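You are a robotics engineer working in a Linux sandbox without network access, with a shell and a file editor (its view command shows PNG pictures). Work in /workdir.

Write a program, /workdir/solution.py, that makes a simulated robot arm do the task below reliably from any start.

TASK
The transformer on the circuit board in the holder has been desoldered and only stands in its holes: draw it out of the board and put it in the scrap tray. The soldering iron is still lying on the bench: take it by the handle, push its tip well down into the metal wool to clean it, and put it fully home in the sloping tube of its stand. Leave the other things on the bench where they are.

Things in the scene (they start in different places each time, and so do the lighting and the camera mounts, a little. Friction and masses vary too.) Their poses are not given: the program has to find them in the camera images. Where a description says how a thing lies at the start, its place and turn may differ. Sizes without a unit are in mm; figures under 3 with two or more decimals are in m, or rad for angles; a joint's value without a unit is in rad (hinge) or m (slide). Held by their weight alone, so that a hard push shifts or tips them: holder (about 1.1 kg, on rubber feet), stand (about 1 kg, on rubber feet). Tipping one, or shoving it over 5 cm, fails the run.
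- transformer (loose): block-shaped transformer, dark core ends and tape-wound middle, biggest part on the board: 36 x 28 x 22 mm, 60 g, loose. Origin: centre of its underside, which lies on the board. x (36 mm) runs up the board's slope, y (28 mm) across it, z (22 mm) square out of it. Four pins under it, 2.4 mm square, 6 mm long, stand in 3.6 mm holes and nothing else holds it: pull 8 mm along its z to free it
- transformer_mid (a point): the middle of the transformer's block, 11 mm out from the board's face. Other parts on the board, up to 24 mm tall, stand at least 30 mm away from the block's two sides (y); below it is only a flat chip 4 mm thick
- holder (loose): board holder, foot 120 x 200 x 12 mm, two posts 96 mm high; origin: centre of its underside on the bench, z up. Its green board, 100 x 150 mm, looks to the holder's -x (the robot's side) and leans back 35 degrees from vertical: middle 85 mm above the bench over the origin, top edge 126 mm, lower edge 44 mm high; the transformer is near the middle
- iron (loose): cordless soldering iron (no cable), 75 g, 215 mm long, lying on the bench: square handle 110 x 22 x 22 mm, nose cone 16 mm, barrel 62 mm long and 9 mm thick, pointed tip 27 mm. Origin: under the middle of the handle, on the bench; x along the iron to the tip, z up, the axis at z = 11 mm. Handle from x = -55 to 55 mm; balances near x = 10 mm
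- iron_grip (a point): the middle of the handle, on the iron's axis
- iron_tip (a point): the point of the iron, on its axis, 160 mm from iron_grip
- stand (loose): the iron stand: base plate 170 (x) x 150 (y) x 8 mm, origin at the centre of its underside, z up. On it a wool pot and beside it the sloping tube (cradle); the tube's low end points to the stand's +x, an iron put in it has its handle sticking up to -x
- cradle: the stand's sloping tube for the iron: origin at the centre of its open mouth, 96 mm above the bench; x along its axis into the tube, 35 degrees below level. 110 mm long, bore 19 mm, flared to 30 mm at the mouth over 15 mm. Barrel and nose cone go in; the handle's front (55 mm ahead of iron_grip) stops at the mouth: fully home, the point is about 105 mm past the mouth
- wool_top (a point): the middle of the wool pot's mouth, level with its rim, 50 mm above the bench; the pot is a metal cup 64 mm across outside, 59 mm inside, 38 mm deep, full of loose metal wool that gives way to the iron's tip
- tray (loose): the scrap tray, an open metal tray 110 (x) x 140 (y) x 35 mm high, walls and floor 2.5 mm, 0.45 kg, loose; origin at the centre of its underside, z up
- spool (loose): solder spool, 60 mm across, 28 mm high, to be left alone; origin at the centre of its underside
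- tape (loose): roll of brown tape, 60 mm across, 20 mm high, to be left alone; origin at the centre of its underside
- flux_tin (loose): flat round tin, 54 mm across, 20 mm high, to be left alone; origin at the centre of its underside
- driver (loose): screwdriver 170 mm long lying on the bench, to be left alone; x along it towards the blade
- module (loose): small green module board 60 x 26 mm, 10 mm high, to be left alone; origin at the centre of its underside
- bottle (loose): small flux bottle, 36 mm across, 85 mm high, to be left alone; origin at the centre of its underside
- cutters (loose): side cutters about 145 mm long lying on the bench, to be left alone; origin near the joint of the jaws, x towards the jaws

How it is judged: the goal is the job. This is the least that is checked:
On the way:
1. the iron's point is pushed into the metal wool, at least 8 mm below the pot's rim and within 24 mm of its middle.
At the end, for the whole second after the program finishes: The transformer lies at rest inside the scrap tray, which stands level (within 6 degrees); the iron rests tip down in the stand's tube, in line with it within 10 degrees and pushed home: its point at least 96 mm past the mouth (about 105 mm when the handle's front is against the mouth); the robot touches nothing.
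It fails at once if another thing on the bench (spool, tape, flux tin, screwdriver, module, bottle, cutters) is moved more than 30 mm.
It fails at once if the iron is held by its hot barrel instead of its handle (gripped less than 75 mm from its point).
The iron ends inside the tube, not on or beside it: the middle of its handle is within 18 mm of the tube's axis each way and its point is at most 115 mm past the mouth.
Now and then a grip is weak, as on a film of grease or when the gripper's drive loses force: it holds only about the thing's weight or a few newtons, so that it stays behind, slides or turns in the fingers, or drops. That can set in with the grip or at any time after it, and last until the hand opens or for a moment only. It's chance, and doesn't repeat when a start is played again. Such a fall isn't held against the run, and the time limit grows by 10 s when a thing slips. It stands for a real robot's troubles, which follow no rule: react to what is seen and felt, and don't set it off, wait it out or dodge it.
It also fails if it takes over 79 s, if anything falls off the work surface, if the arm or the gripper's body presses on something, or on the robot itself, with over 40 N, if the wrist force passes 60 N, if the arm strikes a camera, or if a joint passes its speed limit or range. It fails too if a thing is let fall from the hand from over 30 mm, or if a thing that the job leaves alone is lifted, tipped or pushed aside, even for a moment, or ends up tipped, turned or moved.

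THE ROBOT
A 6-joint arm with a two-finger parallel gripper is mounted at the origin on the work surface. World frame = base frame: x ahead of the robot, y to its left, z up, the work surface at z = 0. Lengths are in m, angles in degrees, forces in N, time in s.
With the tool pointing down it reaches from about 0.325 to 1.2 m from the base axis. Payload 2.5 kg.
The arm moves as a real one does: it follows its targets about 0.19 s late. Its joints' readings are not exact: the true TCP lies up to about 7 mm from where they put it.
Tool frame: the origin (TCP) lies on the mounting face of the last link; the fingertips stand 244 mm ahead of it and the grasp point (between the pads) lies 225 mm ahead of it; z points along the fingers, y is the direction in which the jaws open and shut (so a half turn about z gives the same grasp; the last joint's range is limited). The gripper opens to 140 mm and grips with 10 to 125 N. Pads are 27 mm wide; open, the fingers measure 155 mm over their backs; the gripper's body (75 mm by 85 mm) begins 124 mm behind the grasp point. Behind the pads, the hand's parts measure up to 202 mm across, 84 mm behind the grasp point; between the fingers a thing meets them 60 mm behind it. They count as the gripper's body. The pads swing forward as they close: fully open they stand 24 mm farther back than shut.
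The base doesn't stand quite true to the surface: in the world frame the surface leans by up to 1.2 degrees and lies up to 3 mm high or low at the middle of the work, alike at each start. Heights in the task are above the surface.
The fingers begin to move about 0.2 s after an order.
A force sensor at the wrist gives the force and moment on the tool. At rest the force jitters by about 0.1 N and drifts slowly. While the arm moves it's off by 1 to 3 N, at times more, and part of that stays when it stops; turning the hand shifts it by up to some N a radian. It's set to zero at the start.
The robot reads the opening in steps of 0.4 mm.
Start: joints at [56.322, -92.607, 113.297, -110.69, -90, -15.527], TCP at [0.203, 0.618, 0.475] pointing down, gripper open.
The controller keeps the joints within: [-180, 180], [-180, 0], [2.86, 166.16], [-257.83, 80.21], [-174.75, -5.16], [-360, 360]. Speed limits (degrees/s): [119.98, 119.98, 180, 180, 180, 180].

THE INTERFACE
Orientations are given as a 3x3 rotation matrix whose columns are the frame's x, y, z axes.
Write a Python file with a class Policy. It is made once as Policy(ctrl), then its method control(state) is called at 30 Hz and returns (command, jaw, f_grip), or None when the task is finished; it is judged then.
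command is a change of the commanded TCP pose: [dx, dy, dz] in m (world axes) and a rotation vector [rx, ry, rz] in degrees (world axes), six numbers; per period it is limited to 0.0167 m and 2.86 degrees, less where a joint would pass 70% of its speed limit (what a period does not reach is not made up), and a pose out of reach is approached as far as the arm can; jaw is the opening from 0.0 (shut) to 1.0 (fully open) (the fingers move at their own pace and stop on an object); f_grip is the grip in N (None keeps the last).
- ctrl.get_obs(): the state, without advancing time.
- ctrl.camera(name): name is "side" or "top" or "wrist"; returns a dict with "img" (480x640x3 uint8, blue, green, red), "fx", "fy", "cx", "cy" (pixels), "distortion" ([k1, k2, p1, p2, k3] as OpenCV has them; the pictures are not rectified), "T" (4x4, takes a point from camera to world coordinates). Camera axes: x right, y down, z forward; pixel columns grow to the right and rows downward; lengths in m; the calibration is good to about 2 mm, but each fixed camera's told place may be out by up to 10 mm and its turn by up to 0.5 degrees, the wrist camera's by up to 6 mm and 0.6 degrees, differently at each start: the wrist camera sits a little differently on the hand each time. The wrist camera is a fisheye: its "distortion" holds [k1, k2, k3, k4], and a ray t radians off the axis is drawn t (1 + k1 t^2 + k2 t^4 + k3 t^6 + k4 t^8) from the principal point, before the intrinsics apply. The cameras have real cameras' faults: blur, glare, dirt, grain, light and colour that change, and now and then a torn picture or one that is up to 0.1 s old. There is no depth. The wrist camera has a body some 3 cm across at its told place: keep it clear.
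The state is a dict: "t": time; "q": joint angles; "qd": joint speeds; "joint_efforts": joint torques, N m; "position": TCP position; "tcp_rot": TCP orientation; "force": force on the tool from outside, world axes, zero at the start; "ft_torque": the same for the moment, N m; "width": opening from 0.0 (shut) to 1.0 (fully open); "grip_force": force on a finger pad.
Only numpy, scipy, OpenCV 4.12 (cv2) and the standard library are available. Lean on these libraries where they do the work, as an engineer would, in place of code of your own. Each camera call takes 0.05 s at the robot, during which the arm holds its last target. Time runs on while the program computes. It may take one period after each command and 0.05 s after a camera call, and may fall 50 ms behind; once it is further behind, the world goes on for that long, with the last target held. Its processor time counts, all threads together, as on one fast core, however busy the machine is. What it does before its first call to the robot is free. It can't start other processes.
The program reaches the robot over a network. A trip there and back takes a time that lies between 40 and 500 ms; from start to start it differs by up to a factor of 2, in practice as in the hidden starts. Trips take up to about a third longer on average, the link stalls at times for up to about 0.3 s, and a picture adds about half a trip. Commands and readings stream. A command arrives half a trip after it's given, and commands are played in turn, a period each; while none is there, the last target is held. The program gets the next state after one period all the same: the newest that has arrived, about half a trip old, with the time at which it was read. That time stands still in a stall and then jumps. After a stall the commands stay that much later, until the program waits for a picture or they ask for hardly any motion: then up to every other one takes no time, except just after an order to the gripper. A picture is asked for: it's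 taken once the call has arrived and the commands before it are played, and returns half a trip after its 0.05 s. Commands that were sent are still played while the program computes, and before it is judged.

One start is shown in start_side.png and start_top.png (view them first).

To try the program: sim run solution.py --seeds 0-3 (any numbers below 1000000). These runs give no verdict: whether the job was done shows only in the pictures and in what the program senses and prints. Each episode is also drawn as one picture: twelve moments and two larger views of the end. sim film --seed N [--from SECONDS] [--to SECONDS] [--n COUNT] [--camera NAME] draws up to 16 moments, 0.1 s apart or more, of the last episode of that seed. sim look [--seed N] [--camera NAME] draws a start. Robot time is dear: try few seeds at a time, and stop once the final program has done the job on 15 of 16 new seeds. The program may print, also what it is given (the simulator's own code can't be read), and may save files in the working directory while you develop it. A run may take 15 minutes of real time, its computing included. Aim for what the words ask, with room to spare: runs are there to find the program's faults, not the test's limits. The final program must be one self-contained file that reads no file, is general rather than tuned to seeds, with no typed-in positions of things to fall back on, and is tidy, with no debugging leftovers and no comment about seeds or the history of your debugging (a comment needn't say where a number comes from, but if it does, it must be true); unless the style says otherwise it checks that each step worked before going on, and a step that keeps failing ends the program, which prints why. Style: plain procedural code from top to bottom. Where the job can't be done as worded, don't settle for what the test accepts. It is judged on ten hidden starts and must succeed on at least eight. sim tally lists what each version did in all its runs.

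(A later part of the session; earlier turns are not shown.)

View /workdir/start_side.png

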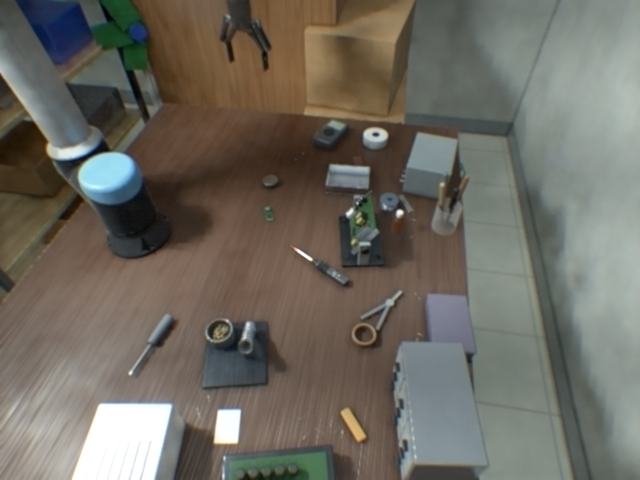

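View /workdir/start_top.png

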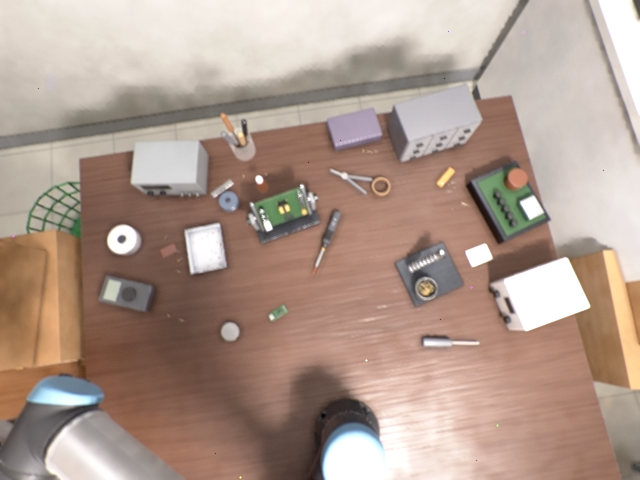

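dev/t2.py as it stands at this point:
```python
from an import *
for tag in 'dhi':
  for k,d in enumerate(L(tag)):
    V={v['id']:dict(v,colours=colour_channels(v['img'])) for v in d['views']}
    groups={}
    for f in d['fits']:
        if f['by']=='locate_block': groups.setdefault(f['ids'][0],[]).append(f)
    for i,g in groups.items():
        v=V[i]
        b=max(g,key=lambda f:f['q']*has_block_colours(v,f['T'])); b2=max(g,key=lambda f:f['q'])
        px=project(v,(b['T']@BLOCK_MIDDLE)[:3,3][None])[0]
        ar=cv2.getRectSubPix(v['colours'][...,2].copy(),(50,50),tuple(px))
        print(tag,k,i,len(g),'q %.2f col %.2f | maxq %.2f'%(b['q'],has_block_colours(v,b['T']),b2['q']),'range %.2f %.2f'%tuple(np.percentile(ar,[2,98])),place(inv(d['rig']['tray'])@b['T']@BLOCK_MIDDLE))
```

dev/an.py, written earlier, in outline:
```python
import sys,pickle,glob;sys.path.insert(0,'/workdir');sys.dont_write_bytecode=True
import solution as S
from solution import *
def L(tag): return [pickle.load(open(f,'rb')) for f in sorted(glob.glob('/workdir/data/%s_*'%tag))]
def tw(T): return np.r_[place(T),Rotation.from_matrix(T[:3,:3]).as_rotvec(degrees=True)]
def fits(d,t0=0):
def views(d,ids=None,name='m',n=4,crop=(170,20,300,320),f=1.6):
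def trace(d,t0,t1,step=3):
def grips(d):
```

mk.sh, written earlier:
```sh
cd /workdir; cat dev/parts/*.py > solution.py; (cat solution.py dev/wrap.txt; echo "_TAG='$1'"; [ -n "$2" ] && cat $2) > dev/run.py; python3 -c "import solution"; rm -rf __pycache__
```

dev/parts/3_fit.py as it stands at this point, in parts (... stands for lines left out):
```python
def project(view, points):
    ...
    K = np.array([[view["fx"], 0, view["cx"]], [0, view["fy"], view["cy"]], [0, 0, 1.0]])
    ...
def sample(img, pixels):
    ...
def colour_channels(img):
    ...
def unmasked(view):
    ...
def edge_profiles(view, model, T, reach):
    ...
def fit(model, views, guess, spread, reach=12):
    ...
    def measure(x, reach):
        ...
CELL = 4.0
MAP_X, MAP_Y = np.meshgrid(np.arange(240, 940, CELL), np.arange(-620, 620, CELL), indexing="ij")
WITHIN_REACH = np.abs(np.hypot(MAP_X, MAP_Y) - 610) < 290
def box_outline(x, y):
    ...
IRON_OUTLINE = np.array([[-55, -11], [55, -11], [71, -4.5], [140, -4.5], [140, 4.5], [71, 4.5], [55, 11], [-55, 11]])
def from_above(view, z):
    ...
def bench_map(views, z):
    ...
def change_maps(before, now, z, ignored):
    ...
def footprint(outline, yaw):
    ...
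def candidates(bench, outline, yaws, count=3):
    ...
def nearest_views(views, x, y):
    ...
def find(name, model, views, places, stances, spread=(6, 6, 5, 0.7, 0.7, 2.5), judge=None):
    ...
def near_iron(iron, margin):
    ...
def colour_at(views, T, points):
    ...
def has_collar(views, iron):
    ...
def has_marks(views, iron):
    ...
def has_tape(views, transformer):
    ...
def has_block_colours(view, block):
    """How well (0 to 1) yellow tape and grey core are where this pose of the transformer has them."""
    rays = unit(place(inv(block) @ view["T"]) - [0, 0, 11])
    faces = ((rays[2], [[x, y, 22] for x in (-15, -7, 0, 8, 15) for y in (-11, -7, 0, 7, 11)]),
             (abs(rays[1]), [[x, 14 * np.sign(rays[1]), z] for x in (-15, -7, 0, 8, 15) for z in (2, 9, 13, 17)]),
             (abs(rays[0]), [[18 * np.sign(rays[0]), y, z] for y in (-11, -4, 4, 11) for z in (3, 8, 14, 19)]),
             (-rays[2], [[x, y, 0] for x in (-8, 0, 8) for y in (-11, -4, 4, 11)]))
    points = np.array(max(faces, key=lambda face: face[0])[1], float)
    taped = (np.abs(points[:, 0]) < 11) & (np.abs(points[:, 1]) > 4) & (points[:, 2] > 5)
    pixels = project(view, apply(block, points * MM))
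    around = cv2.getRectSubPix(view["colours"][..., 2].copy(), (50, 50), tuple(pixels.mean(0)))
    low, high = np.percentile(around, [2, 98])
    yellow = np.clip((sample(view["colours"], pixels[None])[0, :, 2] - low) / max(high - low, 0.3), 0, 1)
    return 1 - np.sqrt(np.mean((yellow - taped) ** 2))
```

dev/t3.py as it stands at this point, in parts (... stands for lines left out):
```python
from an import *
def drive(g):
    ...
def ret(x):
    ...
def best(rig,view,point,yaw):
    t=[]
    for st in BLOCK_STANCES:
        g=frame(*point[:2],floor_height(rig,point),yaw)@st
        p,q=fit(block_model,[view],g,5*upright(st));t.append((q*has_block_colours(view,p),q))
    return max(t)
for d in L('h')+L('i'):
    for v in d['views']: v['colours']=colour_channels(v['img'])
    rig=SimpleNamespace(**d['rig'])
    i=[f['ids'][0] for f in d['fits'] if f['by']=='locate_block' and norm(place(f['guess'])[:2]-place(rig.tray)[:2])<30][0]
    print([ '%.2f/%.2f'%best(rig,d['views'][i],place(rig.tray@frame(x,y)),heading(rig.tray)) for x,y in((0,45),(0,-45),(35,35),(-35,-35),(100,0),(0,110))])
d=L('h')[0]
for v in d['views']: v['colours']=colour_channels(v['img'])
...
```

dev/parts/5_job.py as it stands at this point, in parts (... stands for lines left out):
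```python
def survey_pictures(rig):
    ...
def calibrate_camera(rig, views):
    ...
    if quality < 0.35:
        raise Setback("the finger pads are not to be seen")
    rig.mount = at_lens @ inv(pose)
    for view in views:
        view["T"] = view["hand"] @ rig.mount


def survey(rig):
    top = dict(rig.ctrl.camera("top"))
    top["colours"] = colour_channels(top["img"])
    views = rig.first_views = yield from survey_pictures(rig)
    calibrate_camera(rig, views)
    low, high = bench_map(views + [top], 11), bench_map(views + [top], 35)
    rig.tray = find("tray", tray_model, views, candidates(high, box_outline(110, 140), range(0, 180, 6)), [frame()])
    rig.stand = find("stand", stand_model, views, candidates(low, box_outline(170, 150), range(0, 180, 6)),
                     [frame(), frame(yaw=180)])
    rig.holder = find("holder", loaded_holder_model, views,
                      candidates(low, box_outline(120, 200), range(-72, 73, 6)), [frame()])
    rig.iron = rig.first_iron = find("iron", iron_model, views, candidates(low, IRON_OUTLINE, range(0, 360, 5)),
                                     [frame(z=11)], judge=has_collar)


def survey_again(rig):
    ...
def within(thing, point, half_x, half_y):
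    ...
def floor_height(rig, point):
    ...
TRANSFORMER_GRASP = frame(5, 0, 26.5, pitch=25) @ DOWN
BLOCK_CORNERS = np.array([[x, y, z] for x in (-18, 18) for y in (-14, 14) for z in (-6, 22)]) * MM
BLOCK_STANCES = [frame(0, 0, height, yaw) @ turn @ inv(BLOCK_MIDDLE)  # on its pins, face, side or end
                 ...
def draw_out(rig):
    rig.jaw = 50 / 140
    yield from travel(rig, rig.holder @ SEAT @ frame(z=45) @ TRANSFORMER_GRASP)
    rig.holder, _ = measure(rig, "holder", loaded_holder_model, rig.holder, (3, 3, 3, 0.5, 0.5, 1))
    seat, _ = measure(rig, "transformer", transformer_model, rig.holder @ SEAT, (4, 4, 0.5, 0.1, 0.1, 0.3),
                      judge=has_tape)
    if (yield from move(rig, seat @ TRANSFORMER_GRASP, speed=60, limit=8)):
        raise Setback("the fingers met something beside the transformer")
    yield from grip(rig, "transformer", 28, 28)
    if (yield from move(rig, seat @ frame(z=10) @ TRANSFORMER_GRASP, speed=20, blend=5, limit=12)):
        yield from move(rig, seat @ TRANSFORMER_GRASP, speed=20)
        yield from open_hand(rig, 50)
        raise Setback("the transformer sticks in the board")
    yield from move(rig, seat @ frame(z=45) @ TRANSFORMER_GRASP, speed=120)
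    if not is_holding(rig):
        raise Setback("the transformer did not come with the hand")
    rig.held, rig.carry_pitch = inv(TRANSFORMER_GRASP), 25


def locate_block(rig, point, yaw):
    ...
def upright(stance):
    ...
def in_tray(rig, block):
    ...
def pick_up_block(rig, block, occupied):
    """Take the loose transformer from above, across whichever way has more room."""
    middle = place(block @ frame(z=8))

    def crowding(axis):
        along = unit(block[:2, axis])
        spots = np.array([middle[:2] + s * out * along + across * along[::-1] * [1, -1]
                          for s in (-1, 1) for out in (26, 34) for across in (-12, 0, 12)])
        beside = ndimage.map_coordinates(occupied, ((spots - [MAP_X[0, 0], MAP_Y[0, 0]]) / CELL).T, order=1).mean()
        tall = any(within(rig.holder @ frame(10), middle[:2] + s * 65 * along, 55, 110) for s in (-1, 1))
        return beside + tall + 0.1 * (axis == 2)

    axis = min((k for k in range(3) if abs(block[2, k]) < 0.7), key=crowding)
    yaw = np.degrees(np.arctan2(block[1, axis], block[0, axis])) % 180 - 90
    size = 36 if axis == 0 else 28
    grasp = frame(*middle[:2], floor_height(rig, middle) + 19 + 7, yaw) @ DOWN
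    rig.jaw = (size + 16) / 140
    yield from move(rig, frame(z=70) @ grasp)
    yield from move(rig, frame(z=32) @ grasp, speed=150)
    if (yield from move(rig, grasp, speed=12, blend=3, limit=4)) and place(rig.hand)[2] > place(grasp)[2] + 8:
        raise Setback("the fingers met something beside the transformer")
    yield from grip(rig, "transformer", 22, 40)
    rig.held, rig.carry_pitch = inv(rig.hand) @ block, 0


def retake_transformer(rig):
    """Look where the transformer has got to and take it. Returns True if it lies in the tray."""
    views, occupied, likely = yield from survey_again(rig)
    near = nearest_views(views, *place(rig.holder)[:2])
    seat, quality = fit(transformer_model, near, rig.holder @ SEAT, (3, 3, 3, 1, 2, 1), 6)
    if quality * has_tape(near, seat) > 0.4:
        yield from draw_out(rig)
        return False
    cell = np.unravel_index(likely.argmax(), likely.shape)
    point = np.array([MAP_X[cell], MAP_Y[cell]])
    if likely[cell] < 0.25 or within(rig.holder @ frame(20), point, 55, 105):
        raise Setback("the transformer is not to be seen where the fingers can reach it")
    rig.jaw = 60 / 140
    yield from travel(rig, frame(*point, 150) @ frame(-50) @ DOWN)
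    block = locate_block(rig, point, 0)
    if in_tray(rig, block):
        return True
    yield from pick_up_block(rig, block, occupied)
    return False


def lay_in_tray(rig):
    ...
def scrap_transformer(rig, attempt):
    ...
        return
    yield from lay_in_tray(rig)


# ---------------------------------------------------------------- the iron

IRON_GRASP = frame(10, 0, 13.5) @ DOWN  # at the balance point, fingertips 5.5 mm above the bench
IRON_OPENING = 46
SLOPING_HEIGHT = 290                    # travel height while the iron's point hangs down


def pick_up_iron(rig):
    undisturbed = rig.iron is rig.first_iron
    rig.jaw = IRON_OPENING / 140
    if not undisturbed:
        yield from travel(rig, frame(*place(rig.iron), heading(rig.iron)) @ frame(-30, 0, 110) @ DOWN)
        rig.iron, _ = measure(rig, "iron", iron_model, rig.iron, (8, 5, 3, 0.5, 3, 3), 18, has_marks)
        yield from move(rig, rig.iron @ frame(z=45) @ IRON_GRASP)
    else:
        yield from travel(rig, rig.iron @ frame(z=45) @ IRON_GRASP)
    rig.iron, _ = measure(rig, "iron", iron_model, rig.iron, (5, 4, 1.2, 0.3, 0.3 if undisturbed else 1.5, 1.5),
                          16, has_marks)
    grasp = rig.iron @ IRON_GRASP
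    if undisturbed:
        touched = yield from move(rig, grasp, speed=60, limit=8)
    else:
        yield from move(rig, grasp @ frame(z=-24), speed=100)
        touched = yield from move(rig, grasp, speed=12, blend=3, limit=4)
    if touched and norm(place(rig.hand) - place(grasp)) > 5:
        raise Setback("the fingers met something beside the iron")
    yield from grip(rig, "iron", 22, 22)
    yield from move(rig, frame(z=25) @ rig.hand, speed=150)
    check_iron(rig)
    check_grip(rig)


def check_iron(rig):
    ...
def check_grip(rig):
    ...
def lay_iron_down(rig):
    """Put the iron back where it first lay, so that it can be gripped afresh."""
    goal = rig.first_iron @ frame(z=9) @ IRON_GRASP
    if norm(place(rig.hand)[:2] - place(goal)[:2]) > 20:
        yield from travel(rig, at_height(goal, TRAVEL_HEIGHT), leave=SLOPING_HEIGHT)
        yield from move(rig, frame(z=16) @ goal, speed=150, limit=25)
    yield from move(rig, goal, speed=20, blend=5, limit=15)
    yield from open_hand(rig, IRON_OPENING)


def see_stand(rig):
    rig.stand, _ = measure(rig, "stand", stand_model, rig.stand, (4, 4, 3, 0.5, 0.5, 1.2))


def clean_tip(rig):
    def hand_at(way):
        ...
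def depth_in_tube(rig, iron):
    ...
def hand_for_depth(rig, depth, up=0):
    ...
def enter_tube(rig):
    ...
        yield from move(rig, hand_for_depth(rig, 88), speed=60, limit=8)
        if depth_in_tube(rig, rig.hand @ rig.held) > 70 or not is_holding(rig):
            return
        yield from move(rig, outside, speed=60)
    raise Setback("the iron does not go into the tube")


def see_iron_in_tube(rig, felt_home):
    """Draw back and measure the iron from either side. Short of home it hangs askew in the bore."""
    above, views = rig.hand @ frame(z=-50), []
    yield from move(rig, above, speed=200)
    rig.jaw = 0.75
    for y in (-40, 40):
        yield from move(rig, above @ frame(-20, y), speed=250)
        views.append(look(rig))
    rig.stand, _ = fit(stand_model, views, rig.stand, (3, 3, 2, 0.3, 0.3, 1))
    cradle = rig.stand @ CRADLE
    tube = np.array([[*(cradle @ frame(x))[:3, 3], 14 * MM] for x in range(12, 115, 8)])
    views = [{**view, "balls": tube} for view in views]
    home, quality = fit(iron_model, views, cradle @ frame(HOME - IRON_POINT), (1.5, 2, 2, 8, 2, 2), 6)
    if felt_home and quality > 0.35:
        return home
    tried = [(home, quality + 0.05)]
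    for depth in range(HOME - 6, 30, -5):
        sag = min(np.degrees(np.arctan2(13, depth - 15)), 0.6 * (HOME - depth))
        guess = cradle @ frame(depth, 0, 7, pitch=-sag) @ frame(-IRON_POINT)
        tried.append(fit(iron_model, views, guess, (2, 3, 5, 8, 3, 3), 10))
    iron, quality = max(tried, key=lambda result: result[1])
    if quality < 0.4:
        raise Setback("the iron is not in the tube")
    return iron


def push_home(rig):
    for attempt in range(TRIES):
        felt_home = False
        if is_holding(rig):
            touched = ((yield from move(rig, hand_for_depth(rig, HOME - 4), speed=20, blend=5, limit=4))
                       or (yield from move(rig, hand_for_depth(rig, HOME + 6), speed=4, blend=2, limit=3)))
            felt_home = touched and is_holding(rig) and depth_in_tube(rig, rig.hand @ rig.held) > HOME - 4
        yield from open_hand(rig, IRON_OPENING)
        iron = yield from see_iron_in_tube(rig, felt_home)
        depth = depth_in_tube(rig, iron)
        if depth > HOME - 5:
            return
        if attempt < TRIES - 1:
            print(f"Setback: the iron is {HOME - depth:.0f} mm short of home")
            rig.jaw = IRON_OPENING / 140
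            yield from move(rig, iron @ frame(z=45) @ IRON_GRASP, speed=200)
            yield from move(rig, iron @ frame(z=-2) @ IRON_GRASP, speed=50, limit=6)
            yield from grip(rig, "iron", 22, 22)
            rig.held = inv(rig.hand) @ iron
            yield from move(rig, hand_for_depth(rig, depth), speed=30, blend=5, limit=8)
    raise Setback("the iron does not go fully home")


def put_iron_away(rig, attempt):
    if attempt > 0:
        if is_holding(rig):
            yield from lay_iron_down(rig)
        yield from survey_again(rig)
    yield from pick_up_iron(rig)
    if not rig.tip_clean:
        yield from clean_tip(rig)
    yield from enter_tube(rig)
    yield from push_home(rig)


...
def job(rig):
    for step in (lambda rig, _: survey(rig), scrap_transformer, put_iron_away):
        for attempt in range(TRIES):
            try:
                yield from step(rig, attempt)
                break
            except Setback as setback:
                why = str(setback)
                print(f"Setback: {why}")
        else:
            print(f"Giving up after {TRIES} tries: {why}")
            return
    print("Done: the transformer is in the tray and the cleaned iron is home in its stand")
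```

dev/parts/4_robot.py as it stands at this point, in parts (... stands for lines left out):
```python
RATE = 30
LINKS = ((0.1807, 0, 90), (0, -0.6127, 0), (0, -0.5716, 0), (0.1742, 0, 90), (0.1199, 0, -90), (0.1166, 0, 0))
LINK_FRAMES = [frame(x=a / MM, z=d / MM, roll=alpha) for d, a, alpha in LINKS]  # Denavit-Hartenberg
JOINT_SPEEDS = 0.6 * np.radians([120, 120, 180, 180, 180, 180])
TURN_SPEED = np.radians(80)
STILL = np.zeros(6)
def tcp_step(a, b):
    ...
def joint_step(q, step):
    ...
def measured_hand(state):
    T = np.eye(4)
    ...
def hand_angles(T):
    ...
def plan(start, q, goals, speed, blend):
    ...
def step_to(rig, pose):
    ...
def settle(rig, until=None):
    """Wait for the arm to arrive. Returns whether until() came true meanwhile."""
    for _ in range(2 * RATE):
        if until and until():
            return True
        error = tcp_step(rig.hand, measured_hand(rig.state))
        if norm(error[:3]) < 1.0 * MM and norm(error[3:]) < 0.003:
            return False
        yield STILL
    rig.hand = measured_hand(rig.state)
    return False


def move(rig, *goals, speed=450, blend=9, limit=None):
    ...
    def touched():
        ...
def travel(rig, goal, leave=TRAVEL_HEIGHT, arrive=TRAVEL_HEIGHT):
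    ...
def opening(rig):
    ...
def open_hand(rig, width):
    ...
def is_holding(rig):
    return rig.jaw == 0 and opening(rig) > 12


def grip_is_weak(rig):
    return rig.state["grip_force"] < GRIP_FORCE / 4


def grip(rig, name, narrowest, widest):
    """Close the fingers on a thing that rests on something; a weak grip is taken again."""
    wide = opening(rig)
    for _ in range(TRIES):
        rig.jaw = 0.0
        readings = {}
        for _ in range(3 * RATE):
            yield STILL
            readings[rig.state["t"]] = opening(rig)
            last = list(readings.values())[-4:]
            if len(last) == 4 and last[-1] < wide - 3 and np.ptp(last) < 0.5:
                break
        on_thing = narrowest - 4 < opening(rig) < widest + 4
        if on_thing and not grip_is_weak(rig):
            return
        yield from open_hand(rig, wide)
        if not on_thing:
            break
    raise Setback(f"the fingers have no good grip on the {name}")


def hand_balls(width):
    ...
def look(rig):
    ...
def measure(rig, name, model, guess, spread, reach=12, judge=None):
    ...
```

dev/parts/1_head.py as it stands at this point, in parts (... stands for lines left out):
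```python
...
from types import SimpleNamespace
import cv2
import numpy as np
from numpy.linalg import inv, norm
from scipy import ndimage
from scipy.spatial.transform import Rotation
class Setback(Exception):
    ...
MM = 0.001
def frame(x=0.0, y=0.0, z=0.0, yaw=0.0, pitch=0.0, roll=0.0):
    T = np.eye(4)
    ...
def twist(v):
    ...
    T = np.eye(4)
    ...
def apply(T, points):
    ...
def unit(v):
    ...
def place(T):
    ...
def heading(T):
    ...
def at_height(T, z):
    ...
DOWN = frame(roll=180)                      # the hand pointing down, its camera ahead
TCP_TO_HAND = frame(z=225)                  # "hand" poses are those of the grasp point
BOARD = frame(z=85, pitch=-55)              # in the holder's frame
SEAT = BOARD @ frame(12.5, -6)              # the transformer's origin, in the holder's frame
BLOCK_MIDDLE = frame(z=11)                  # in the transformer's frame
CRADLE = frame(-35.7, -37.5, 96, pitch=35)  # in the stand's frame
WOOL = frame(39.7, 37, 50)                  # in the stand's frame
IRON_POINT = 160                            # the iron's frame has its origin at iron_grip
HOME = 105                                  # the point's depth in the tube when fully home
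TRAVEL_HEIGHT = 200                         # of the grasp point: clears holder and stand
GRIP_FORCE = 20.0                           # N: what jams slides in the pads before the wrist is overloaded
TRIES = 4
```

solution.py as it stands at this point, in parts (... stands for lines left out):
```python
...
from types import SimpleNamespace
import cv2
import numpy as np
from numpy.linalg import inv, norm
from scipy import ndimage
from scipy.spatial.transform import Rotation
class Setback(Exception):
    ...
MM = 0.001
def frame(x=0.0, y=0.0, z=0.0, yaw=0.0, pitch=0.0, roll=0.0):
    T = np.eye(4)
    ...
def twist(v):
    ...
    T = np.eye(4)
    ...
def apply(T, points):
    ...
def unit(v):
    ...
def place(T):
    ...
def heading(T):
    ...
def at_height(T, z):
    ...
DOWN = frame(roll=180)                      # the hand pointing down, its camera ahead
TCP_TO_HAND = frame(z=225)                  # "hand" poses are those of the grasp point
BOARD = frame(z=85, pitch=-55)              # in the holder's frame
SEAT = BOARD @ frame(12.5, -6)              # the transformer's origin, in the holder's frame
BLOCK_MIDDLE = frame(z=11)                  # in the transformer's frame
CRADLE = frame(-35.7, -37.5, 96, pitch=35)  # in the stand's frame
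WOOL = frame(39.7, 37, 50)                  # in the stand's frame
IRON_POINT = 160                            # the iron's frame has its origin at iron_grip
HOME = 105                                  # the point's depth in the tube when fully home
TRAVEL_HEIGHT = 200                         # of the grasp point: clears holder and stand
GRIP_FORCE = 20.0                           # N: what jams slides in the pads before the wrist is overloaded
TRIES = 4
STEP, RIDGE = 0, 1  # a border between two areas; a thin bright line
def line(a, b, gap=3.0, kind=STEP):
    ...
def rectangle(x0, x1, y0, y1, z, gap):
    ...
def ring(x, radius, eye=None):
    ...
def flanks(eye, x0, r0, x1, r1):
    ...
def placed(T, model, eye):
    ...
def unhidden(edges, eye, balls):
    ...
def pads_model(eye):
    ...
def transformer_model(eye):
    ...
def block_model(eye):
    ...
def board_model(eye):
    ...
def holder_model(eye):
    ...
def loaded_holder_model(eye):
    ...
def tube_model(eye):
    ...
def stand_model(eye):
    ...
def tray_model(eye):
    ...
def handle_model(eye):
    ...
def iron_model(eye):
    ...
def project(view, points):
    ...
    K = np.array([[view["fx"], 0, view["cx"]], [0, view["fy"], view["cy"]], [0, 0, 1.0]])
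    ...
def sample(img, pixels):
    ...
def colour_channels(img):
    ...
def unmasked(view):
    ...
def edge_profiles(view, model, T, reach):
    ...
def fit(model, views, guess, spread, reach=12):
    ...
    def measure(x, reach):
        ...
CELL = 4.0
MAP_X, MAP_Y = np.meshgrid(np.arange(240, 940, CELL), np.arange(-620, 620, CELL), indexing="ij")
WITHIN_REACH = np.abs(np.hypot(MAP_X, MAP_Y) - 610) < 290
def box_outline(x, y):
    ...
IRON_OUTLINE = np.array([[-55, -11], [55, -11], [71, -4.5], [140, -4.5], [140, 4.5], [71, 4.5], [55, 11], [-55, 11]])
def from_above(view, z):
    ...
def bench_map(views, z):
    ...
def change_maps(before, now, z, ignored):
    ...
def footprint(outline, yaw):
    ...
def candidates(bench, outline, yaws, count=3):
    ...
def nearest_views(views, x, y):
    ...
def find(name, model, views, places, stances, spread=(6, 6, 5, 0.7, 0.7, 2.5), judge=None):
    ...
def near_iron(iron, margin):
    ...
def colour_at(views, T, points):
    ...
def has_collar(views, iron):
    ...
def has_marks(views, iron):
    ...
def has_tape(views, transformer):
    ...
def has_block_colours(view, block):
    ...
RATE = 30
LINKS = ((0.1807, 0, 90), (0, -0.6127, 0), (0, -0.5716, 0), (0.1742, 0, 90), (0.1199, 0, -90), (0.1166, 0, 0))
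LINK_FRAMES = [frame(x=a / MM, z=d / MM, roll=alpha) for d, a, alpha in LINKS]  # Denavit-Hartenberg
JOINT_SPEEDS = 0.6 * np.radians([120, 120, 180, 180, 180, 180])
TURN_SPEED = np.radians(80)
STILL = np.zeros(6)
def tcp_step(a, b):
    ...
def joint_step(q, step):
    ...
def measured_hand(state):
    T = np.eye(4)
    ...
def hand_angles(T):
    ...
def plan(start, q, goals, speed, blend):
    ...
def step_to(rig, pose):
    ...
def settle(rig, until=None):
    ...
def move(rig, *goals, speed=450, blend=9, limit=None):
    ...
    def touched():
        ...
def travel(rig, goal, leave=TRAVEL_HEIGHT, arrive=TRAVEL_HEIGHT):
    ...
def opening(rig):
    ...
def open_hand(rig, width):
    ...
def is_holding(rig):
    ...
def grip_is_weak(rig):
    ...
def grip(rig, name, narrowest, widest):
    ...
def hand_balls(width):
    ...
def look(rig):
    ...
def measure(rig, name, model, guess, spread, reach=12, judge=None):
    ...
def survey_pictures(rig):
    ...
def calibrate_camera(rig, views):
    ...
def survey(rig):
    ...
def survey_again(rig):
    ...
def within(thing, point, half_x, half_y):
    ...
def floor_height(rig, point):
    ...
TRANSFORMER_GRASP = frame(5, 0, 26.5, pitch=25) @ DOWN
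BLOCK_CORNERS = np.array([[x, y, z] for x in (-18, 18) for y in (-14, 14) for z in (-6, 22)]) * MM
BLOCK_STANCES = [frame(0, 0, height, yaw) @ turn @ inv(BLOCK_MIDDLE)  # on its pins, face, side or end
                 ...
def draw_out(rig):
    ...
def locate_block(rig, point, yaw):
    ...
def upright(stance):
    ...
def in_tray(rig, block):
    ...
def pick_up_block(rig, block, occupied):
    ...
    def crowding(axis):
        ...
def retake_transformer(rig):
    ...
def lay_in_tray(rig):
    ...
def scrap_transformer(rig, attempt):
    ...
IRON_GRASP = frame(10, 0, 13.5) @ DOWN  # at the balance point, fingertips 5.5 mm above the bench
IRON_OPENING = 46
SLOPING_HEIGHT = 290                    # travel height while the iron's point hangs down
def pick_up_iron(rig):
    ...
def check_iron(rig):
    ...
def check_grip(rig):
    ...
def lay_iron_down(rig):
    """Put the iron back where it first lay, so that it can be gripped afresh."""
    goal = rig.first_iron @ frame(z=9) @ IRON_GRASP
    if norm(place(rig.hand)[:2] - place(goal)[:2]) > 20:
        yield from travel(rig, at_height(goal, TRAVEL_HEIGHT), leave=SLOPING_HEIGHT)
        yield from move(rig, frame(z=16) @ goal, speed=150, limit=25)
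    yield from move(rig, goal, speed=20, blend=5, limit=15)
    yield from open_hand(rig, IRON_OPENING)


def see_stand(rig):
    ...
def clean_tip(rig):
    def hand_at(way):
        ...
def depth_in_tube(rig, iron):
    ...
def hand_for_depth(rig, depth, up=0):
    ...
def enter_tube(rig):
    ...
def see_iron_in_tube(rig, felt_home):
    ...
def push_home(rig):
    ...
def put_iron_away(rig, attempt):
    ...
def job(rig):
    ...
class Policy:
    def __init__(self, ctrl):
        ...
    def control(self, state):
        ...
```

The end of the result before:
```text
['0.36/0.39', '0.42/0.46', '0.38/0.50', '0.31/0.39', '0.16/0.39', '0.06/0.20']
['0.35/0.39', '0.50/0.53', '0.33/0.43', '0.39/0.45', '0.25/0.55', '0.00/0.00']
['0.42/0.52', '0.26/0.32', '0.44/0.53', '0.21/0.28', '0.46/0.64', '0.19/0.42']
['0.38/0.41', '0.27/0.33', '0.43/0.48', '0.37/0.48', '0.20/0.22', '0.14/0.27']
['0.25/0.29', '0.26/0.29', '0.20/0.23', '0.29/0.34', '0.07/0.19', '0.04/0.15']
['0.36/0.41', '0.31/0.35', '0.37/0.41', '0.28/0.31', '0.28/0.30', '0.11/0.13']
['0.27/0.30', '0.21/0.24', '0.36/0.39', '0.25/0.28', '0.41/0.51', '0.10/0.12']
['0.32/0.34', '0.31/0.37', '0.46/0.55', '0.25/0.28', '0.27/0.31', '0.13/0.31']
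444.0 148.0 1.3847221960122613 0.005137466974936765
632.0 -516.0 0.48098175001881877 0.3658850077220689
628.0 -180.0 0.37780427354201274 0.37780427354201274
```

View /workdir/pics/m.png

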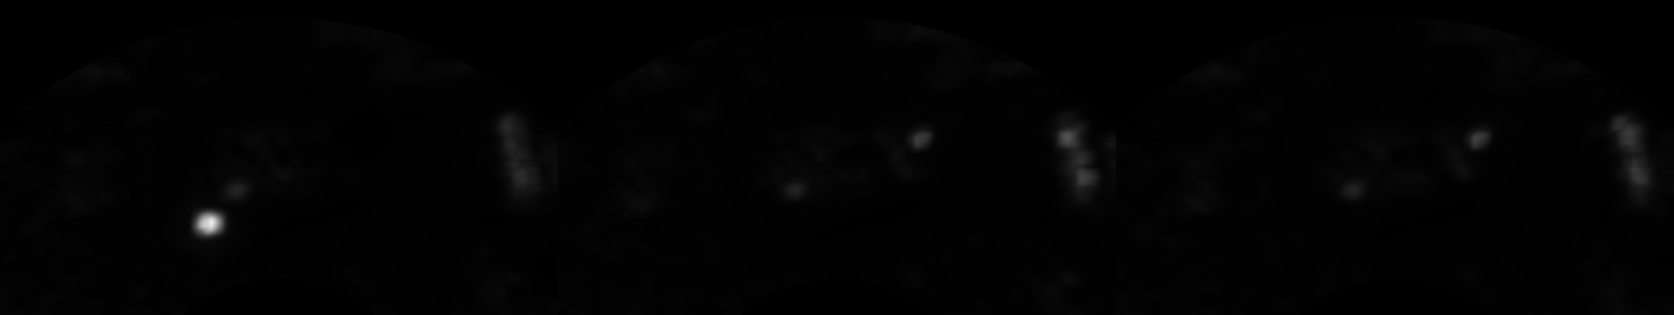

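```bash
cd /workdir/dev; python3 - <<'E'
p='parts/3_fit.py';s=open(p).read()
a=s.index('    around = cv2.getRectSubPix')
s=s[:a]+'''    face = sample(view["colours"], pixels[None])[0]
    around = cv2.getRectSubPix(view["colours"], (81, 81), tuple(pixels.mean(0)))
    low, high = np.percentile(around[15:-15, 15:-15, 2], [2, 98])
    yellow = np.clip((face[:, 2] - low) / max(high - low, 0.3), 0, 1)
    contrast = np.minimum(norm(face - np.median(around, axis=(0, 1)), axis=1) / 0.25, 1).mean()
    return (1 - np.sqrt(np.mean((yellow - taped) ** 2))) * min(1.0, contrast / 0.7)
'''
s=s.replace('''"""How well (0 to 1) yellow tape and grey core are where this pose of the transformer has them."""''','''"""How well (0 to 1) yellow tape and grey core are where this pose of the transformer has
    them, and stand out from what it lies on."""''')
open(p,'w').write(s)
E
sh mk.sh j; python3 t2.py; python3 t3.py
```

```text
h 0 8 18 q 0.79 col 0.95 | maxq 0.79 range 0.07 0.32 [386.6  -6.6  14.2]
h 0 10 54 q 0.90 col 0.71 | maxq 0.90 range 0.01 0.11 [-1.6 -1.4 13.8]
h 0 11 54 q 0.85 col 0.70 | maxq 0.85 range 0.01 0.11 [-1.6 -1.5 13.9]
h 0 15 54 q 0.53 col 0.50 | maxq 0.53 range 0.02 0.35 [-279.4  166.    12.3]
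h 0 16 54 q 0.49 col 0.46 | maxq 0.49 range 0.02 0.35 [-273.2  171.1   12.5]
h 0 20 54 q 0.78 col 0.63 | maxq 0.78 range 0.00 0.12 [-2.5 -1.4 14.1]
h 0 21 54 q 0.75 col 0.63 | maxq 0.75 range 0.00 0.12 [-2.3 -1.5 14.1]
h 1 8 54 q 0.65 col 0.92 | maxq 0.65 range -0.00 0.30 [-317.7  103.2   22. ]
h 1 10 54 q 0.86 col 0.86 | maxq 0.86 range -0.05 0.01 [ 2.2  2.5 21.6]
h 2 8 54 q 0.74 col 0.59 | maxq 0.74 range 0.00 0.31 [ 29.5 191.2  17.8]
h 2 10 54 q 0.59 col 0.88 | maxq 0.66 range -0.04 0.26 [ 2.6  0.3 19.9]
h 3 8 5 q 0.80 col 0.93 | maxq 0.80 range 0.05 0.55 [272.5 277.   21.7]
h 3 10 1 q 0.82 col 0.94 | maxq 0.82 range -0.01 0.53 [ 2.   2.4 20.3]
i 0 6 54 q 0.68 col 0.88 | maxq 0.71 range -0.05 0.41 [-5.   2.7 19.5]
i 1 6 9 q 0.70 col 0.91 | maxq 0.70 range -0.09 0.43 [ 3.4 -3.5 18.4]
i 2 6 1 q 0.75 col 0.91 | maxq 0.75 range -0.08 0.48 [ 5.8 -1.7 18.1]
i 3 6 1 q 0.69 col 0.94 | maxq 0.69 range -0.06 0.36 [ 6.  -1.3 19.4]
['0.29/0.30', '0.42/0.46', '0.38/0.50', '0.31/0.39', '0.16/0.39', '0.01/0.11']
['0.35/0.39', '0.50/0.53', '0.33/0.43', '0.39/0.45', '0.20/0.55', '0.00/0.00']
['0.26/0.52', '0.13/0.32', '0.44/0.53', '0.21/0.28', '0.20/0.64', '0.14/0.30']
['0.38/0.41', '0.27/0.33', '0.43/0.48', '0.37/0.48', '0.04/0.22', '0.14/0.27']
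['0.25/0.29', '0.22/0.25', '0.20/0.23', '0.29/0.34', '0.07/0.19', '0.01/0.15']
['0.36/0.41', '0.22/0.35', '0.37/0.41', '0.28/0.31', '0.10/0.30', '0.02/0.13']
['0.25/0.30', '0.21/0.24', '0.36/0.39', '0.25/0.28', '0.17/0.51', '0.10/0.12']
['0.25/0.34', '0.30/0.37', '0.46/0.55', '0.25/0.28', '0.14/0.31', '0.03/0.22']
444.0 148.0 1.3847221960122613 0.005137466974936765
632.0 -516.0 0.48098175001881877 0.3658850077220689
628.0 -180.0 0.37780427354201274 0.37780427354201274
```

```bash
cd /workdir/dev; cat > t4.py <<'E'
exec(open('t3.py').read().split("for d in L")[0])
for d in L('h')+L('i')+L('d'):
    rig=SimpleNamespace(**d['rig'])
    F=[f for f in d['fits'] if f['by']=='locate_block' and norm(place(f['guess'])[:2]-place(rig.tray)[:2])<30]
    if not F: continue
    v=d['views'][F[0]['ids'][0]]
    px=project(v,apply(rig.tray,np.array([[0,0,.018]])))[0]
    m=cv2.circle(np.zeros((480,640),'u1'),np.int32(px),24,1,-1)
    v['img']=cv2.inpaint(v['img'],m,3,cv2.INPAINT_TELEA);v['colours']=colour_channels(v['img'])
    print('%.2f/%.2f'%best(rig,v,place(rig.tray),heading(rig.tray)))
E
python3 t4.py
```

```text
0.06/0.25
0.03/0.16
0.03/0.12
0.12/0.23
0.20/0.20
0.16/0.31
0.18/0.20
0.03/0.20
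```

```bash
cd /workdir/dev; python3 - <<'E'
p='parts/5_job.py';s=open(p).read()
a=s.index('def see_iron_in_tube');b=s.index('def put_iron_away')
s=s[:a]+'''def see_iron_in_tube(rig, felt_home):
    """Draw back and measure the iron from either side. It hangs askew in the bore, and the
    more so the farther it is from home."""
    above, views = rig.hand @ frame(z=-50), []
    yield from move(rig, above, speed=200)
    rig.jaw = 0.75
    for y in (-40, 40):
        yield from move(rig, above @ frame(-20, y), speed=250)
        views.append(look(rig))
    rig.stand, _ = fit(stand_model, views, rig.stand, (3, 3, 2, 0.3, 0.3, 1))
    cradle = rig.stand @ CRADLE
    tube = np.array([[*(cradle @ frame(x))[:3, 3], 14 * MM] for x in range(12, 115, 8)])
    views, tried = [{**view, "balls": tube} for view in views], []
    for depth in range(HOME - 1, 30, -5):
        sag = min(np.degrees(np.arctan2(13, depth - 15)), 5.5 + 0.3 * (HOME - depth))
        guess = cradle @ frame(depth, 0, 6, pitch=-sag) @ frame(-IRON_POINT)
        tried.append(fit(iron_model, views, guess, (2, 3, 5, 8, 3, 3), 10))
        if felt_home and tried[0][1] > 0.4:
            break
    iron, quality = max(tried, key=lambda result: result[1])
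    if quality < 0.38:
        raise Setback("the iron is not in the tube")
    return iron


def regrip_in_tube(rig, iron):
    """Take the handle again, however it has rolled, and line the iron up with the tube."""
    iron = frame(*place(iron), heading(iron), -np.degrees(np.arcsin(iron[2, 0])))
    rig.jaw = IRON_OPENING / 140
    yield from move(rig, iron @ frame(z=45) @ IRON_GRASP, speed=200)
    yield from move(rig, iron @ frame(z=-2) @ IRON_GRASP, speed=50, limit=6)
    if (yield from grip(rig, *HANDLE_WIDTHS)):
        rig.held = inv(rig.hand) @ iron
        yield from move(rig, hand_for_depth(rig, depth_in_tube(rig, iron)), speed=30, blend=5, limit=8)


def push_home(rig):
    for tries_left in reversed(range(TRIES)):
        felt_home = False
        if is_holding(rig):
            touched = ((yield from move(rig, hand_for_depth(rig, HOME - 4), speed=20, blend=5, limit=4))
                       or (yield from move(rig, hand_for_depth(rig, HOME + 6), speed=4, blend=2, limit=3)))
            felt_home = touched and is_holding(rig) and depth_in_tube(rig, rig.hand @ rig.held) > HOME - 4
        yield from open_hand(rig, IRON_OPENING)
        iron = yield from see_iron_in_tube(rig, felt_home)
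        short = HOME - depth_in_tube(rig, iron)
        if short < 5:
            return
        if tries_left:
            print(f"Setback: the iron is {short:.0f} mm short of home")
            yield from regrip_in_tube(rig, iron)
    raise Setback("the iron does not go fully home")


'''+s[b:]
s=s.replace('''    yield from grip(rig, "transformer", 28, 28)
''','''    if not (yield from grip(rig, 24, 32)):
        raise Setback("the fingers have no good grip on the transformer")
''')
s=s.replace('''    yield from grip(rig, "transformer", 22, 40)
''','''    if not (yield from grip(rig, 18, 44)):
        raise Setback("the fingers have no good grip on the transformer")
''')
s=s.replace('''    yield from grip(rig, "iron", 22, 22)
''','''    if not (yield from grip(rig, *HANDLE_WIDTHS)):
        raise Setback("the fingers have no good grip on the iron")
''')
s=s.replace('''IRON_OPENING = 46
''','''IRON_OPENING = 46
HANDLE_WIDTHS = 18, 34                  # the square handle may be gripped across its corners
''')
s=s.replace('''    cell = np.unravel_index(likely.argmax(), likely.shape)
''','''    route = np.linspace(place(rig.holder), place(rig.tray), 5)
    off_route = np.min([np.hypot(MAP_X - x, MAP_Y - y) for x, y, _ in route], axis=0)
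    cell = np.unravel_index((likely / (1 + (off_route / 250) ** 2)).argmax(), likely.shape)
''')
s=s.replace('''def survey(rig):''','''def survey(rig, _attempt):''').replace("(lambda rig, _: survey(rig), scrap","(survey, scrap")
open(p,'w').write(s)
p='parts/4_robot.py';s=open(p).read()
s=s.replace('''def grip(rig, name, narrowest, widest):
    """Close the fingers on a thing that rests on something; a weak grip is taken again."""''','''def grip(rig, narrowest, widest):
    """Close the fingers on a thing that rests on something; a weak grip is taken again.
    Returns whether they hold it; if not, they are open again."""''')
s=s.replace('''narrowest - 4 < opening(rig) < widest + 4
        if on_thing and not grip_is_weak(rig):
            return
''','''narrowest < opening(rig) < widest
        if on_thing and not grip_is_weak(rig):
            return True
''').replace('''    raise Setback(f"the fingers have no good grip on the {name}")
''','''    return False
''')
open(p,'w').write(s)
p='parts/1_head.py';s=open(p).read()
s=s.replace("# N: what jams slides in the pads before the wrist is overloaded","# N: light, so that what jams slides in the pads")
open(p,'w').write(s)
E
sh mk.sh j; cat > t5.py <<'E'
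from an import *
def drive(g):
    try:
        while 1: next(g)
    except StopIteration as e: return e.value
def ret(x):
    return x;yield
S.move=lambda *a,**k:ret(False)
_f=S.fit;Q=[]
def ff(*a,**k):
    r=_f(*a,**k);Q.append(r[1]);return r
S.fit=ff
for tag in 'ghi':
  for k,d in enumerate(L(tag)):
    for v in d['views']: v['colours']=colour_channels(v['img'])
    for f in d['fits']:
      if f['by']=='see_iron_in_tube' and f['model']=='stand_model':
        for felt in(True,False):
          it=iter([d['views'][i] for i in f['ids']]);S.look=lambda r:next(it);Q.clear()
          rig=SimpleNamespace(stand=f['guess'],hand=np.eye(4))
          try:
            T=drive(see_iron_in_tube(rig,felt));R=inv(rig.stand@CRADLE)@T
            print(tag,k,f['ids'],felt,'depth %.1f'%depth_in_tube(rig,T),tw(R),len(Q),'q0 %.2f max %.2f'%(Q[1],max(Q[1:])))
          except Setback as e: print(tag,k,f['ids'],felt,e,'%.2f'%max(Q[1:]))
E
python3 t5.py
```

```text
h 1 [19, 20] True depth 102.4 [-55.5   2.2  -8.2 -10.1  -9.4  -0.8] 2 q0 0.50 max 0.50
h 1 [19, 20] False depth 101.6 [-57.3   1.6 -13.2 -10.   -6.7  -1.5] 16 q0 0.50 max 0.62
h 2 [19, 20] True depth 102.4 [-56.2   2.5 -10.   -6.6  -7.4  -1. ] 2 q0 0.59 max 0.59
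h 2 [19, 20] False depth 101.3 [-58.    1.8 -14.9  -6.5  -5.2  -1.4] 16 q0 0.59 max 0.64
h 3 [19, 20] True depth 102.1 [-56.2   0.4  -9.8   4.6  -8.2   0.8] 2 q0 0.59 max 0.59
h 3 [19, 20] False depth 101.6 [-57.5  -0.3 -13.2   1.8  -6.1  -0.3] 16 q0 0.59 max 0.70
i 0 [14, 15] True depth 107.4 [-51.9   0.4 -10.2   6.8  -3.8   3.9] 2 q0 0.49 max 0.49
i 0 [14, 15] False depth 58.2 [-95.2  -0.1 -45.4  -2.1 -16.5   0.3] 16 q0 0.49 max 0.62
i 0 [16, 17] True depth 105.0 [-54.4  -0.5  -2.    8.8  -4.8   1.7] 2 q0 0.60 max 0.60
i 0 [16, 17] False depth 105.0 [-54.4  -0.5  -2.    8.8  -4.8   1.7] 16 q0 0.60 max 0.60
i 1 [14, 15] True depth 106.0 [-50.6  -3.2 -12.8   3.1 -11.5   3.2] 16 q0 0.39 max 0.39
i 1 [14, 15] False depth 106.0 [-50.6  -3.2 -12.8   3.1 -11.5   3.2] 16 q0 0.39 max 0.39
i 2 [14, 15] True depth 61.1 [-92.    4.1 -39.2  -8.8 -16.6  -3.2] 16 q0 0.27 max 0.67
i 2 [14, 15] False depth 61.1 [-92.    4.1 -39.2  -8.8 -16.6  -3.2] 16 q0 0.27 max 0.67
i 2 [16, 17] True depth 102.8 [-55.   -0.9  -8.7  -0.2  -9.4   1.5] 2 q0 0.59 max 0.59
i 2 [16, 17] False depth 101.6 [-57.8  -2.1 -16.7   1.5  -5.1   0.5] 16 q0 0.59 max 0.66
i 3 [14, 15] True the iron is not in the tube 0.30
i 3 [14, 15] False the iron is not in the tube 0.30
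i 3 [24, 25] True depth 104.5 [-54.6  -0.4  -2.3   1.   -5.7   1.4] 2 q0 0.42 max 0.42
i 3 [24, 25] False depth 104.4 [-54.7  -0.4  -2.9   0.7  -6.    1.4] 16 q0 0.42 max 0.44
```

```bash
cd /workdir/dev; python3 - <<'E'
p='parts/5_job.py';s=open(p).read()
s=s.replace('''        if felt_home and tried[0][1] > 0.4:
            break
    iron, quality = max(tried, key=lambda result: result[1])
    if quality < 0.38:
''','''    tried[0] = tried[0][0], tried[0][1] + 0.1 * felt_home
    iron, quality = max(tried, key=lambda result: result[1])
    if quality < 0.38:
''')
open(p,'w').write(s)
E
cat > /tmp/i.txt <<'E'
_cg=check_grip;_n=[0]
def check_grip(rig):
    _n[0]+=1
    if _n[0]==2: raise Setback('injected weak grip')
    _cg(rig)
_job=job
def job(rig):
    yield from _job(rig)
    print('job end',rig.state['t'])
    rig.jaw=1.
    c=rig.stand@CRADLE@frame(-55)
    for y in(-130,0,130):
        yield from move(rig,at_height(rig.hand,215),frame(*place(c)[:2],215,heading(c))@frame(-40,y)@DOWN)
        look(rig)
E
sh mk.sh j /tmp/i.txt; cd ..; sim run dev/run.py --seeds 50-52 | grep -v drawn
```

```text
seed 50: ran (70.71 s, 2.88 s of it while the program computed)
  peaks (forces smoothed over 0.04 s; joint_speed as a share of its limit): {'wrist_N': 4.94, 'joint_speed': 0.6}
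  printed:
    Setback: injected weak grip
    Done: the transformer is in the tray and the cleaned iron is home in its stand
    job end 64.8167
    survey@0.1 draw_out@5.1 lay_in_tray@12.4 pick_up_iron@17.7 clean_tip@23.3 lay_iron_down@26.8 pick_up_iron@38.9 clean_tip@47.4 end@69.2
seed 51: ran (72.93 s, 2.77 s of it while the program computed)
  peaks (forces smoothed over 0.04 s; joint_speed as a share of its limit): {'wrist_N': 5.01, 'joint_speed': 0.6}
  printed:
    Setback: injected weak grip
    Done: the transformer is in the tray and the cleaned iron is home in its stand
    job end 66.775
    survey@0.1 draw_out@5.3 lay_in_tray@12.7 pick_up_iron@17.9 clean_tip@23.3 lay_iron_down@27.1 pick_up_iron@40.1 clean_tip@48.9 end@71.4
seed 52: ran (77.12 s, 2.82 s of it while the program computed)
  peaks (forces smoothed over 0.04 s; joint_speed as a share of its limit): {'wrist_N': 5.34, 'joint_speed': 0.6}
  printed:
    Setback: injected weak grip
    Done: the transformer is in the tray and the cleaned iron is home in its stand
    job end 70.5833
    survey@0.2 draw_out@5.8 lay_in_tray@13.8 pick_up_iron@19.5 clean_tip@25.2 lay_iron_down@29.0 pick_up_iron@42.1 clean_tip@51.3 end@75.5
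3 run
```

```bash
cd /workdir/dev; cat > t6.py <<'E'
from an import *
D=L('j')
for d in D:
    V=d['views'][-5:]
    for v in V: v['colours']=colour_channels(v['img'])
    st,q=fit(stand_model,V,d['rig']['stand'],(3,3,2,.3,.3,1));cr=st@CRADLE
    tube=np.array([[*(cr@frame(x))[:3,3],.014] for x in range(12,115,8)])
    W=[dict(v,balls=tube) for v in V]
    for sag in(3,6,9):
        T,qq=fit(handle_model,W,cr@frame(104,0,6,pitch=-sag)@frame(-160),(2,3,5,8,3,3),8)
        print('%.2f %.2f'%(q,qq),tw(inv(cr)@T),place(inv(cr)@T@frame(160)))
    print([ (tw(inv(d['rig']['stand']@CRADLE)@f['T']),round(f['q'],2)) for f in d['fits'] if f['by']=='see_iron_in_tube'][1:3])
ims=[]
for d in D:
    for v in (d['views'][-3],d['views'][-1]):
        p=project(v,(d['rig']['stand']@CRADLE@frame(-10))[:3,3][None])[0]
        ims.append(cv2.resize(cv2.getRectSubPix((255*(v['img']/255)**.7).astype('u1'),(150,200),tuple(p)),None,fx=2,fy=2,interpolation=cv2.INTER_CUBIC))
cv2.imwrite('../pics/m.png',np.hstack(ims))
E
python3 t6.py
```

View /workdir/pics/m.png

```text
0.58 0.59 [-57.1   0.9 -12.   -7.9  -6.8  -0.3] [101.8   1.4   7. ]
0.58 0.56 [-57.1   1.  -12.2  -7.2  -7.   -0.3] [101.7   1.3   7.2]
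0.58 0.58 [-57.1   1.  -12.2  -7.4  -7.2  -0.4] [101.7   1.2   7.8]
[(array([-55.4,   0.9,  -6.4, -12. ,  -8.7,   0.1]), np.float64(0.57)), (array([-56.1,   0.5,  -8.9, -11.7,  -6.8,  -0.4]), np.float64(0.64))]
0.66 0.60 [-55.1   0.4  -4.8  -1.1  -3.2  -0.1] [104.7   0.1   4.1]
0.66 0.59 [-55.    0.4  -4.8  -1.2  -3.2  -0.2] [104.7   0.    4. ]
0.66 0.61 [-55.    0.4  -4.8  -1.1  -3.5  -0.3] [104.7  -0.3   5.1]
[(array([-55.2,   0.2,  -3.9,  -0.8,  -3.9,   0.1]), np.float64(0.59)), (array([-55.5,   0.1,  -4.8,  -0.8,  -3.5,   0.1]), np.float64(0.66))]
0.66 0.65 [-56.9   0.6 -11.5  -3.6  -5.8  -0.2] [102.3   0.5   4.8]
0.66 0.66 [-56.9   0.4 -11.3  -5.8  -6.   -0.4] [102.2   0.1   5.4]
0.66 0.65 [-56.9   0.6 -11.5  -3.3  -6.   -0.3] [102.2   0.3   5.3]
[(array([-55.1,   0.8,  -5.9,  -6.8,  -8.3,   0.1]), np.float64(0.53)), (array([-55.9,   0.5,  -8.3,  -6.9,  -6.6,  -0.2]), np.float64(0.61))]
```

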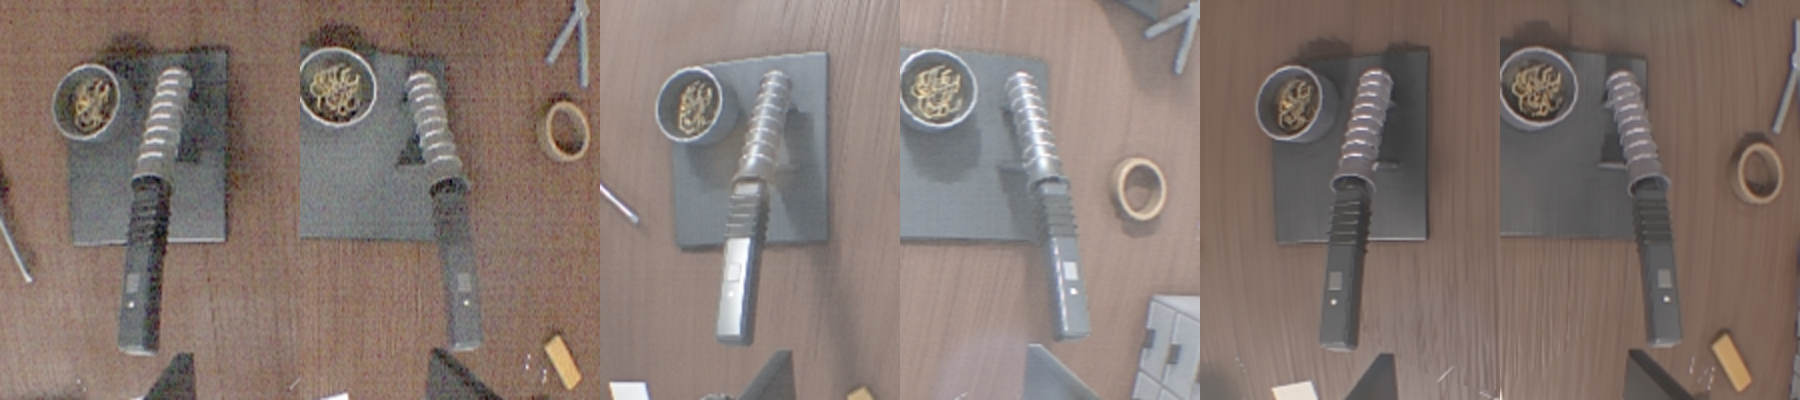

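```bash
cd /workdir/dev; python3 - <<'E'
p='parts/5_job.py';s=open(p).read()
s=s.replace('''    """Put the iron back where it first lay, so that it can be gripped afresh."""''','''    """Put the iron back where it first lay, so that it can be gripped afresh. Returns whether it got there."""''')
s=s.replace('''    yield from move(rig, goal, speed=20, blend=5, limit=15)
    yield from open_hand(rig, IRON_OPENING)
''','''    yield from move(rig, goal, speed=20, blend=5, limit=15)
    arrived = is_holding(rig) and norm(place(rig.hand) - place(goal)) < 8
    yield from open_hand(rig, IRON_OPENING)
    rig.iron = rig.first_iron
    return arrived
''')
s=s.replace('''    if attempt > 0:
        if is_holding(rig):
            yield from lay_iron_down(rig)
        yield from survey_again(rig)
    yield from pick_up_iron(rig)
''','''    if attempt > 0 and not (is_holding(rig) and (yield from lay_iron_down(rig))):
        yield from survey_again(rig)
    yield from pick_up_iron(rig)
''')
open(p,'w').write(s)
E
grep -n "undisturbed" parts/*.py
```

```text
parts/5_job.py:216:    undisturbed = rig.iron is rig.first_iron
parts/5_job.py:218:    if not undisturbed:
parts/5_job.py:224:    rig.iron, _ = measure(rig, "iron", iron_model, rig.iron, (5, 4, 1.2, 0.3, 0.3 if undisturbed else 1.5, 1.5),
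parts/5_job.py:227:    if undisturbed:
```

```bash
cd /workdir/dev; python3 - <<'E'
p='parts/5_job.py';s=open(p).read()
s=s.replace('''    goal = rig.first_iron @ frame(z=9) @ IRON_GRASP
''','''    goal = rig.first_iron @ frame(-place(IRON_GRASP @ rig.held)[0], 0, 9) @ IRON_GRASP
''')
s=s.replace('''        raise Setback("the fingers have no good grip on the iron")
    yield from move(rig, frame(z=25)''','''        raise Setback("the fingers have no good grip on the iron")
    rig.held = inv(IRON_GRASP)
    yield from move(rig, frame(z=25)''')
s=s.replace("if norm(place(rig.hand)[:2] - place(goal)[:2]) > 20:","if norm(place(rig.hand)[:2] - place(goal)[:2]) > 40:")
s=s.replace('''    if not undisturbed:
        yield from travel(rig, frame(*place(rig.iron), heading(rig.iron)) @ frame(-30, 0, 110) @ DOWN)
        rig.iron, _ = measure(rig, "iron", iron_model, rig.iron, (8, 5, 3, 0.5, 3, 3), 18, has_marks)
        yield from move(rig, rig.iron @ frame(z=45) @ IRON_GRASP)
    else:
        yield from travel(rig, rig.iron @ frame(z=45) @ IRON_GRASP)
''','''    if undisturbed:
        yield from travel(rig, rig.iron @ frame(z=45) @ IRON_GRASP)
    else:
        yield from travel(rig, frame(*place(rig.iron), heading(rig.iron)) @ frame(-30, 0, 110) @ DOWN)
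        rig.iron, _ = measure(rig, "iron", iron_model, rig.iron, (8, 5, 3, 0.5, 3, 3), 18, has_marks)
        yield from move(rig, rig.iron @ frame(z=45) @ IRON_GRASP)
''')
s=s.replace('''    """Put the iron back where it first lay, so that it can be gripped afresh. Returns whether it got there."""''','''    """Put the iron back where it first lay, so that it can be gripped afresh.
    Returns whether it got there."""''')
open(p,'w').write(s)
E
cat > /tmp/i.txt <<'E'
_cg=check_grip;_n=[0];import random as _r;_k=_r.Random(_tm.time_ns()).choice([1,2])
def check_grip(rig):
    _n[0]+=1
    if _n[0]==_k: raise Setback('injected weak grip')
    _cg(rig)
E
sh mk.sh k /tmp/i.txt; cd ..; sim run dev/run.py --seeds 53-55 | grep -v drawn; awk 'length>120' solution.py; python3 -m pyflakes solution.py 2>&1 | head
```

```text
seed 53: ran (52.69 s, 2.67 s of it while the program computed)
  peaks (forces smoothed over 0.04 s; joint_speed as a share of its limit): {'wrist_N': 6.95, 'joint_speed': 0.5}
  printed:
    Setback: injected weak grip
    Done: the transformer is in the tray and the cleaned iron is home in its stand
    survey@0.2 draw_out@5.7 lay_in_tray@13.5 pick_up_iron@19.2 lay_iron_down@25.3 pick_up_iron@27.3 clean_tip@31.9 end@50.6
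seed 54: ran (56.34 s, 2.11 s of it while the program computed)
  peaks (forces smoothed over 0.04 s; joint_speed as a share of its limit): {'wrist_N': 4.65, 'joint_speed': 0.6}
  printed:
    Setback: injected weak grip
    Done: the transformer is in the tray and the cleaned iron is home in its stand
    survey@0.2 draw_out@5.3 lay_in_tray@13.0 pick_up_iron@18.4 clean_tip@24.7 lay_iron_down@27.3 pick_up_iron@32.9 clean_tip@37.3 end@54.3
seed 55: ran (54.26 s, 2.62 s of it while the program computed)
  peaks (forces smoothed over 0.04 s; joint_speed as a share of its limit): {'wrist_N': 5.5, 'joint_speed': 0.58}
  printed:
    Setback: injected weak grip
    Done: the transformer is in the tray and the cleaned iron is home in its stand
    survey@0.1 draw_out@5.0 lay_in_tray@12.4 pick_up_iron@17.8 clean_tip@23.7 lay_iron_down@26.3 pick_up_iron@31.7 clean_tip@35.9 end@52.3
3 run
```

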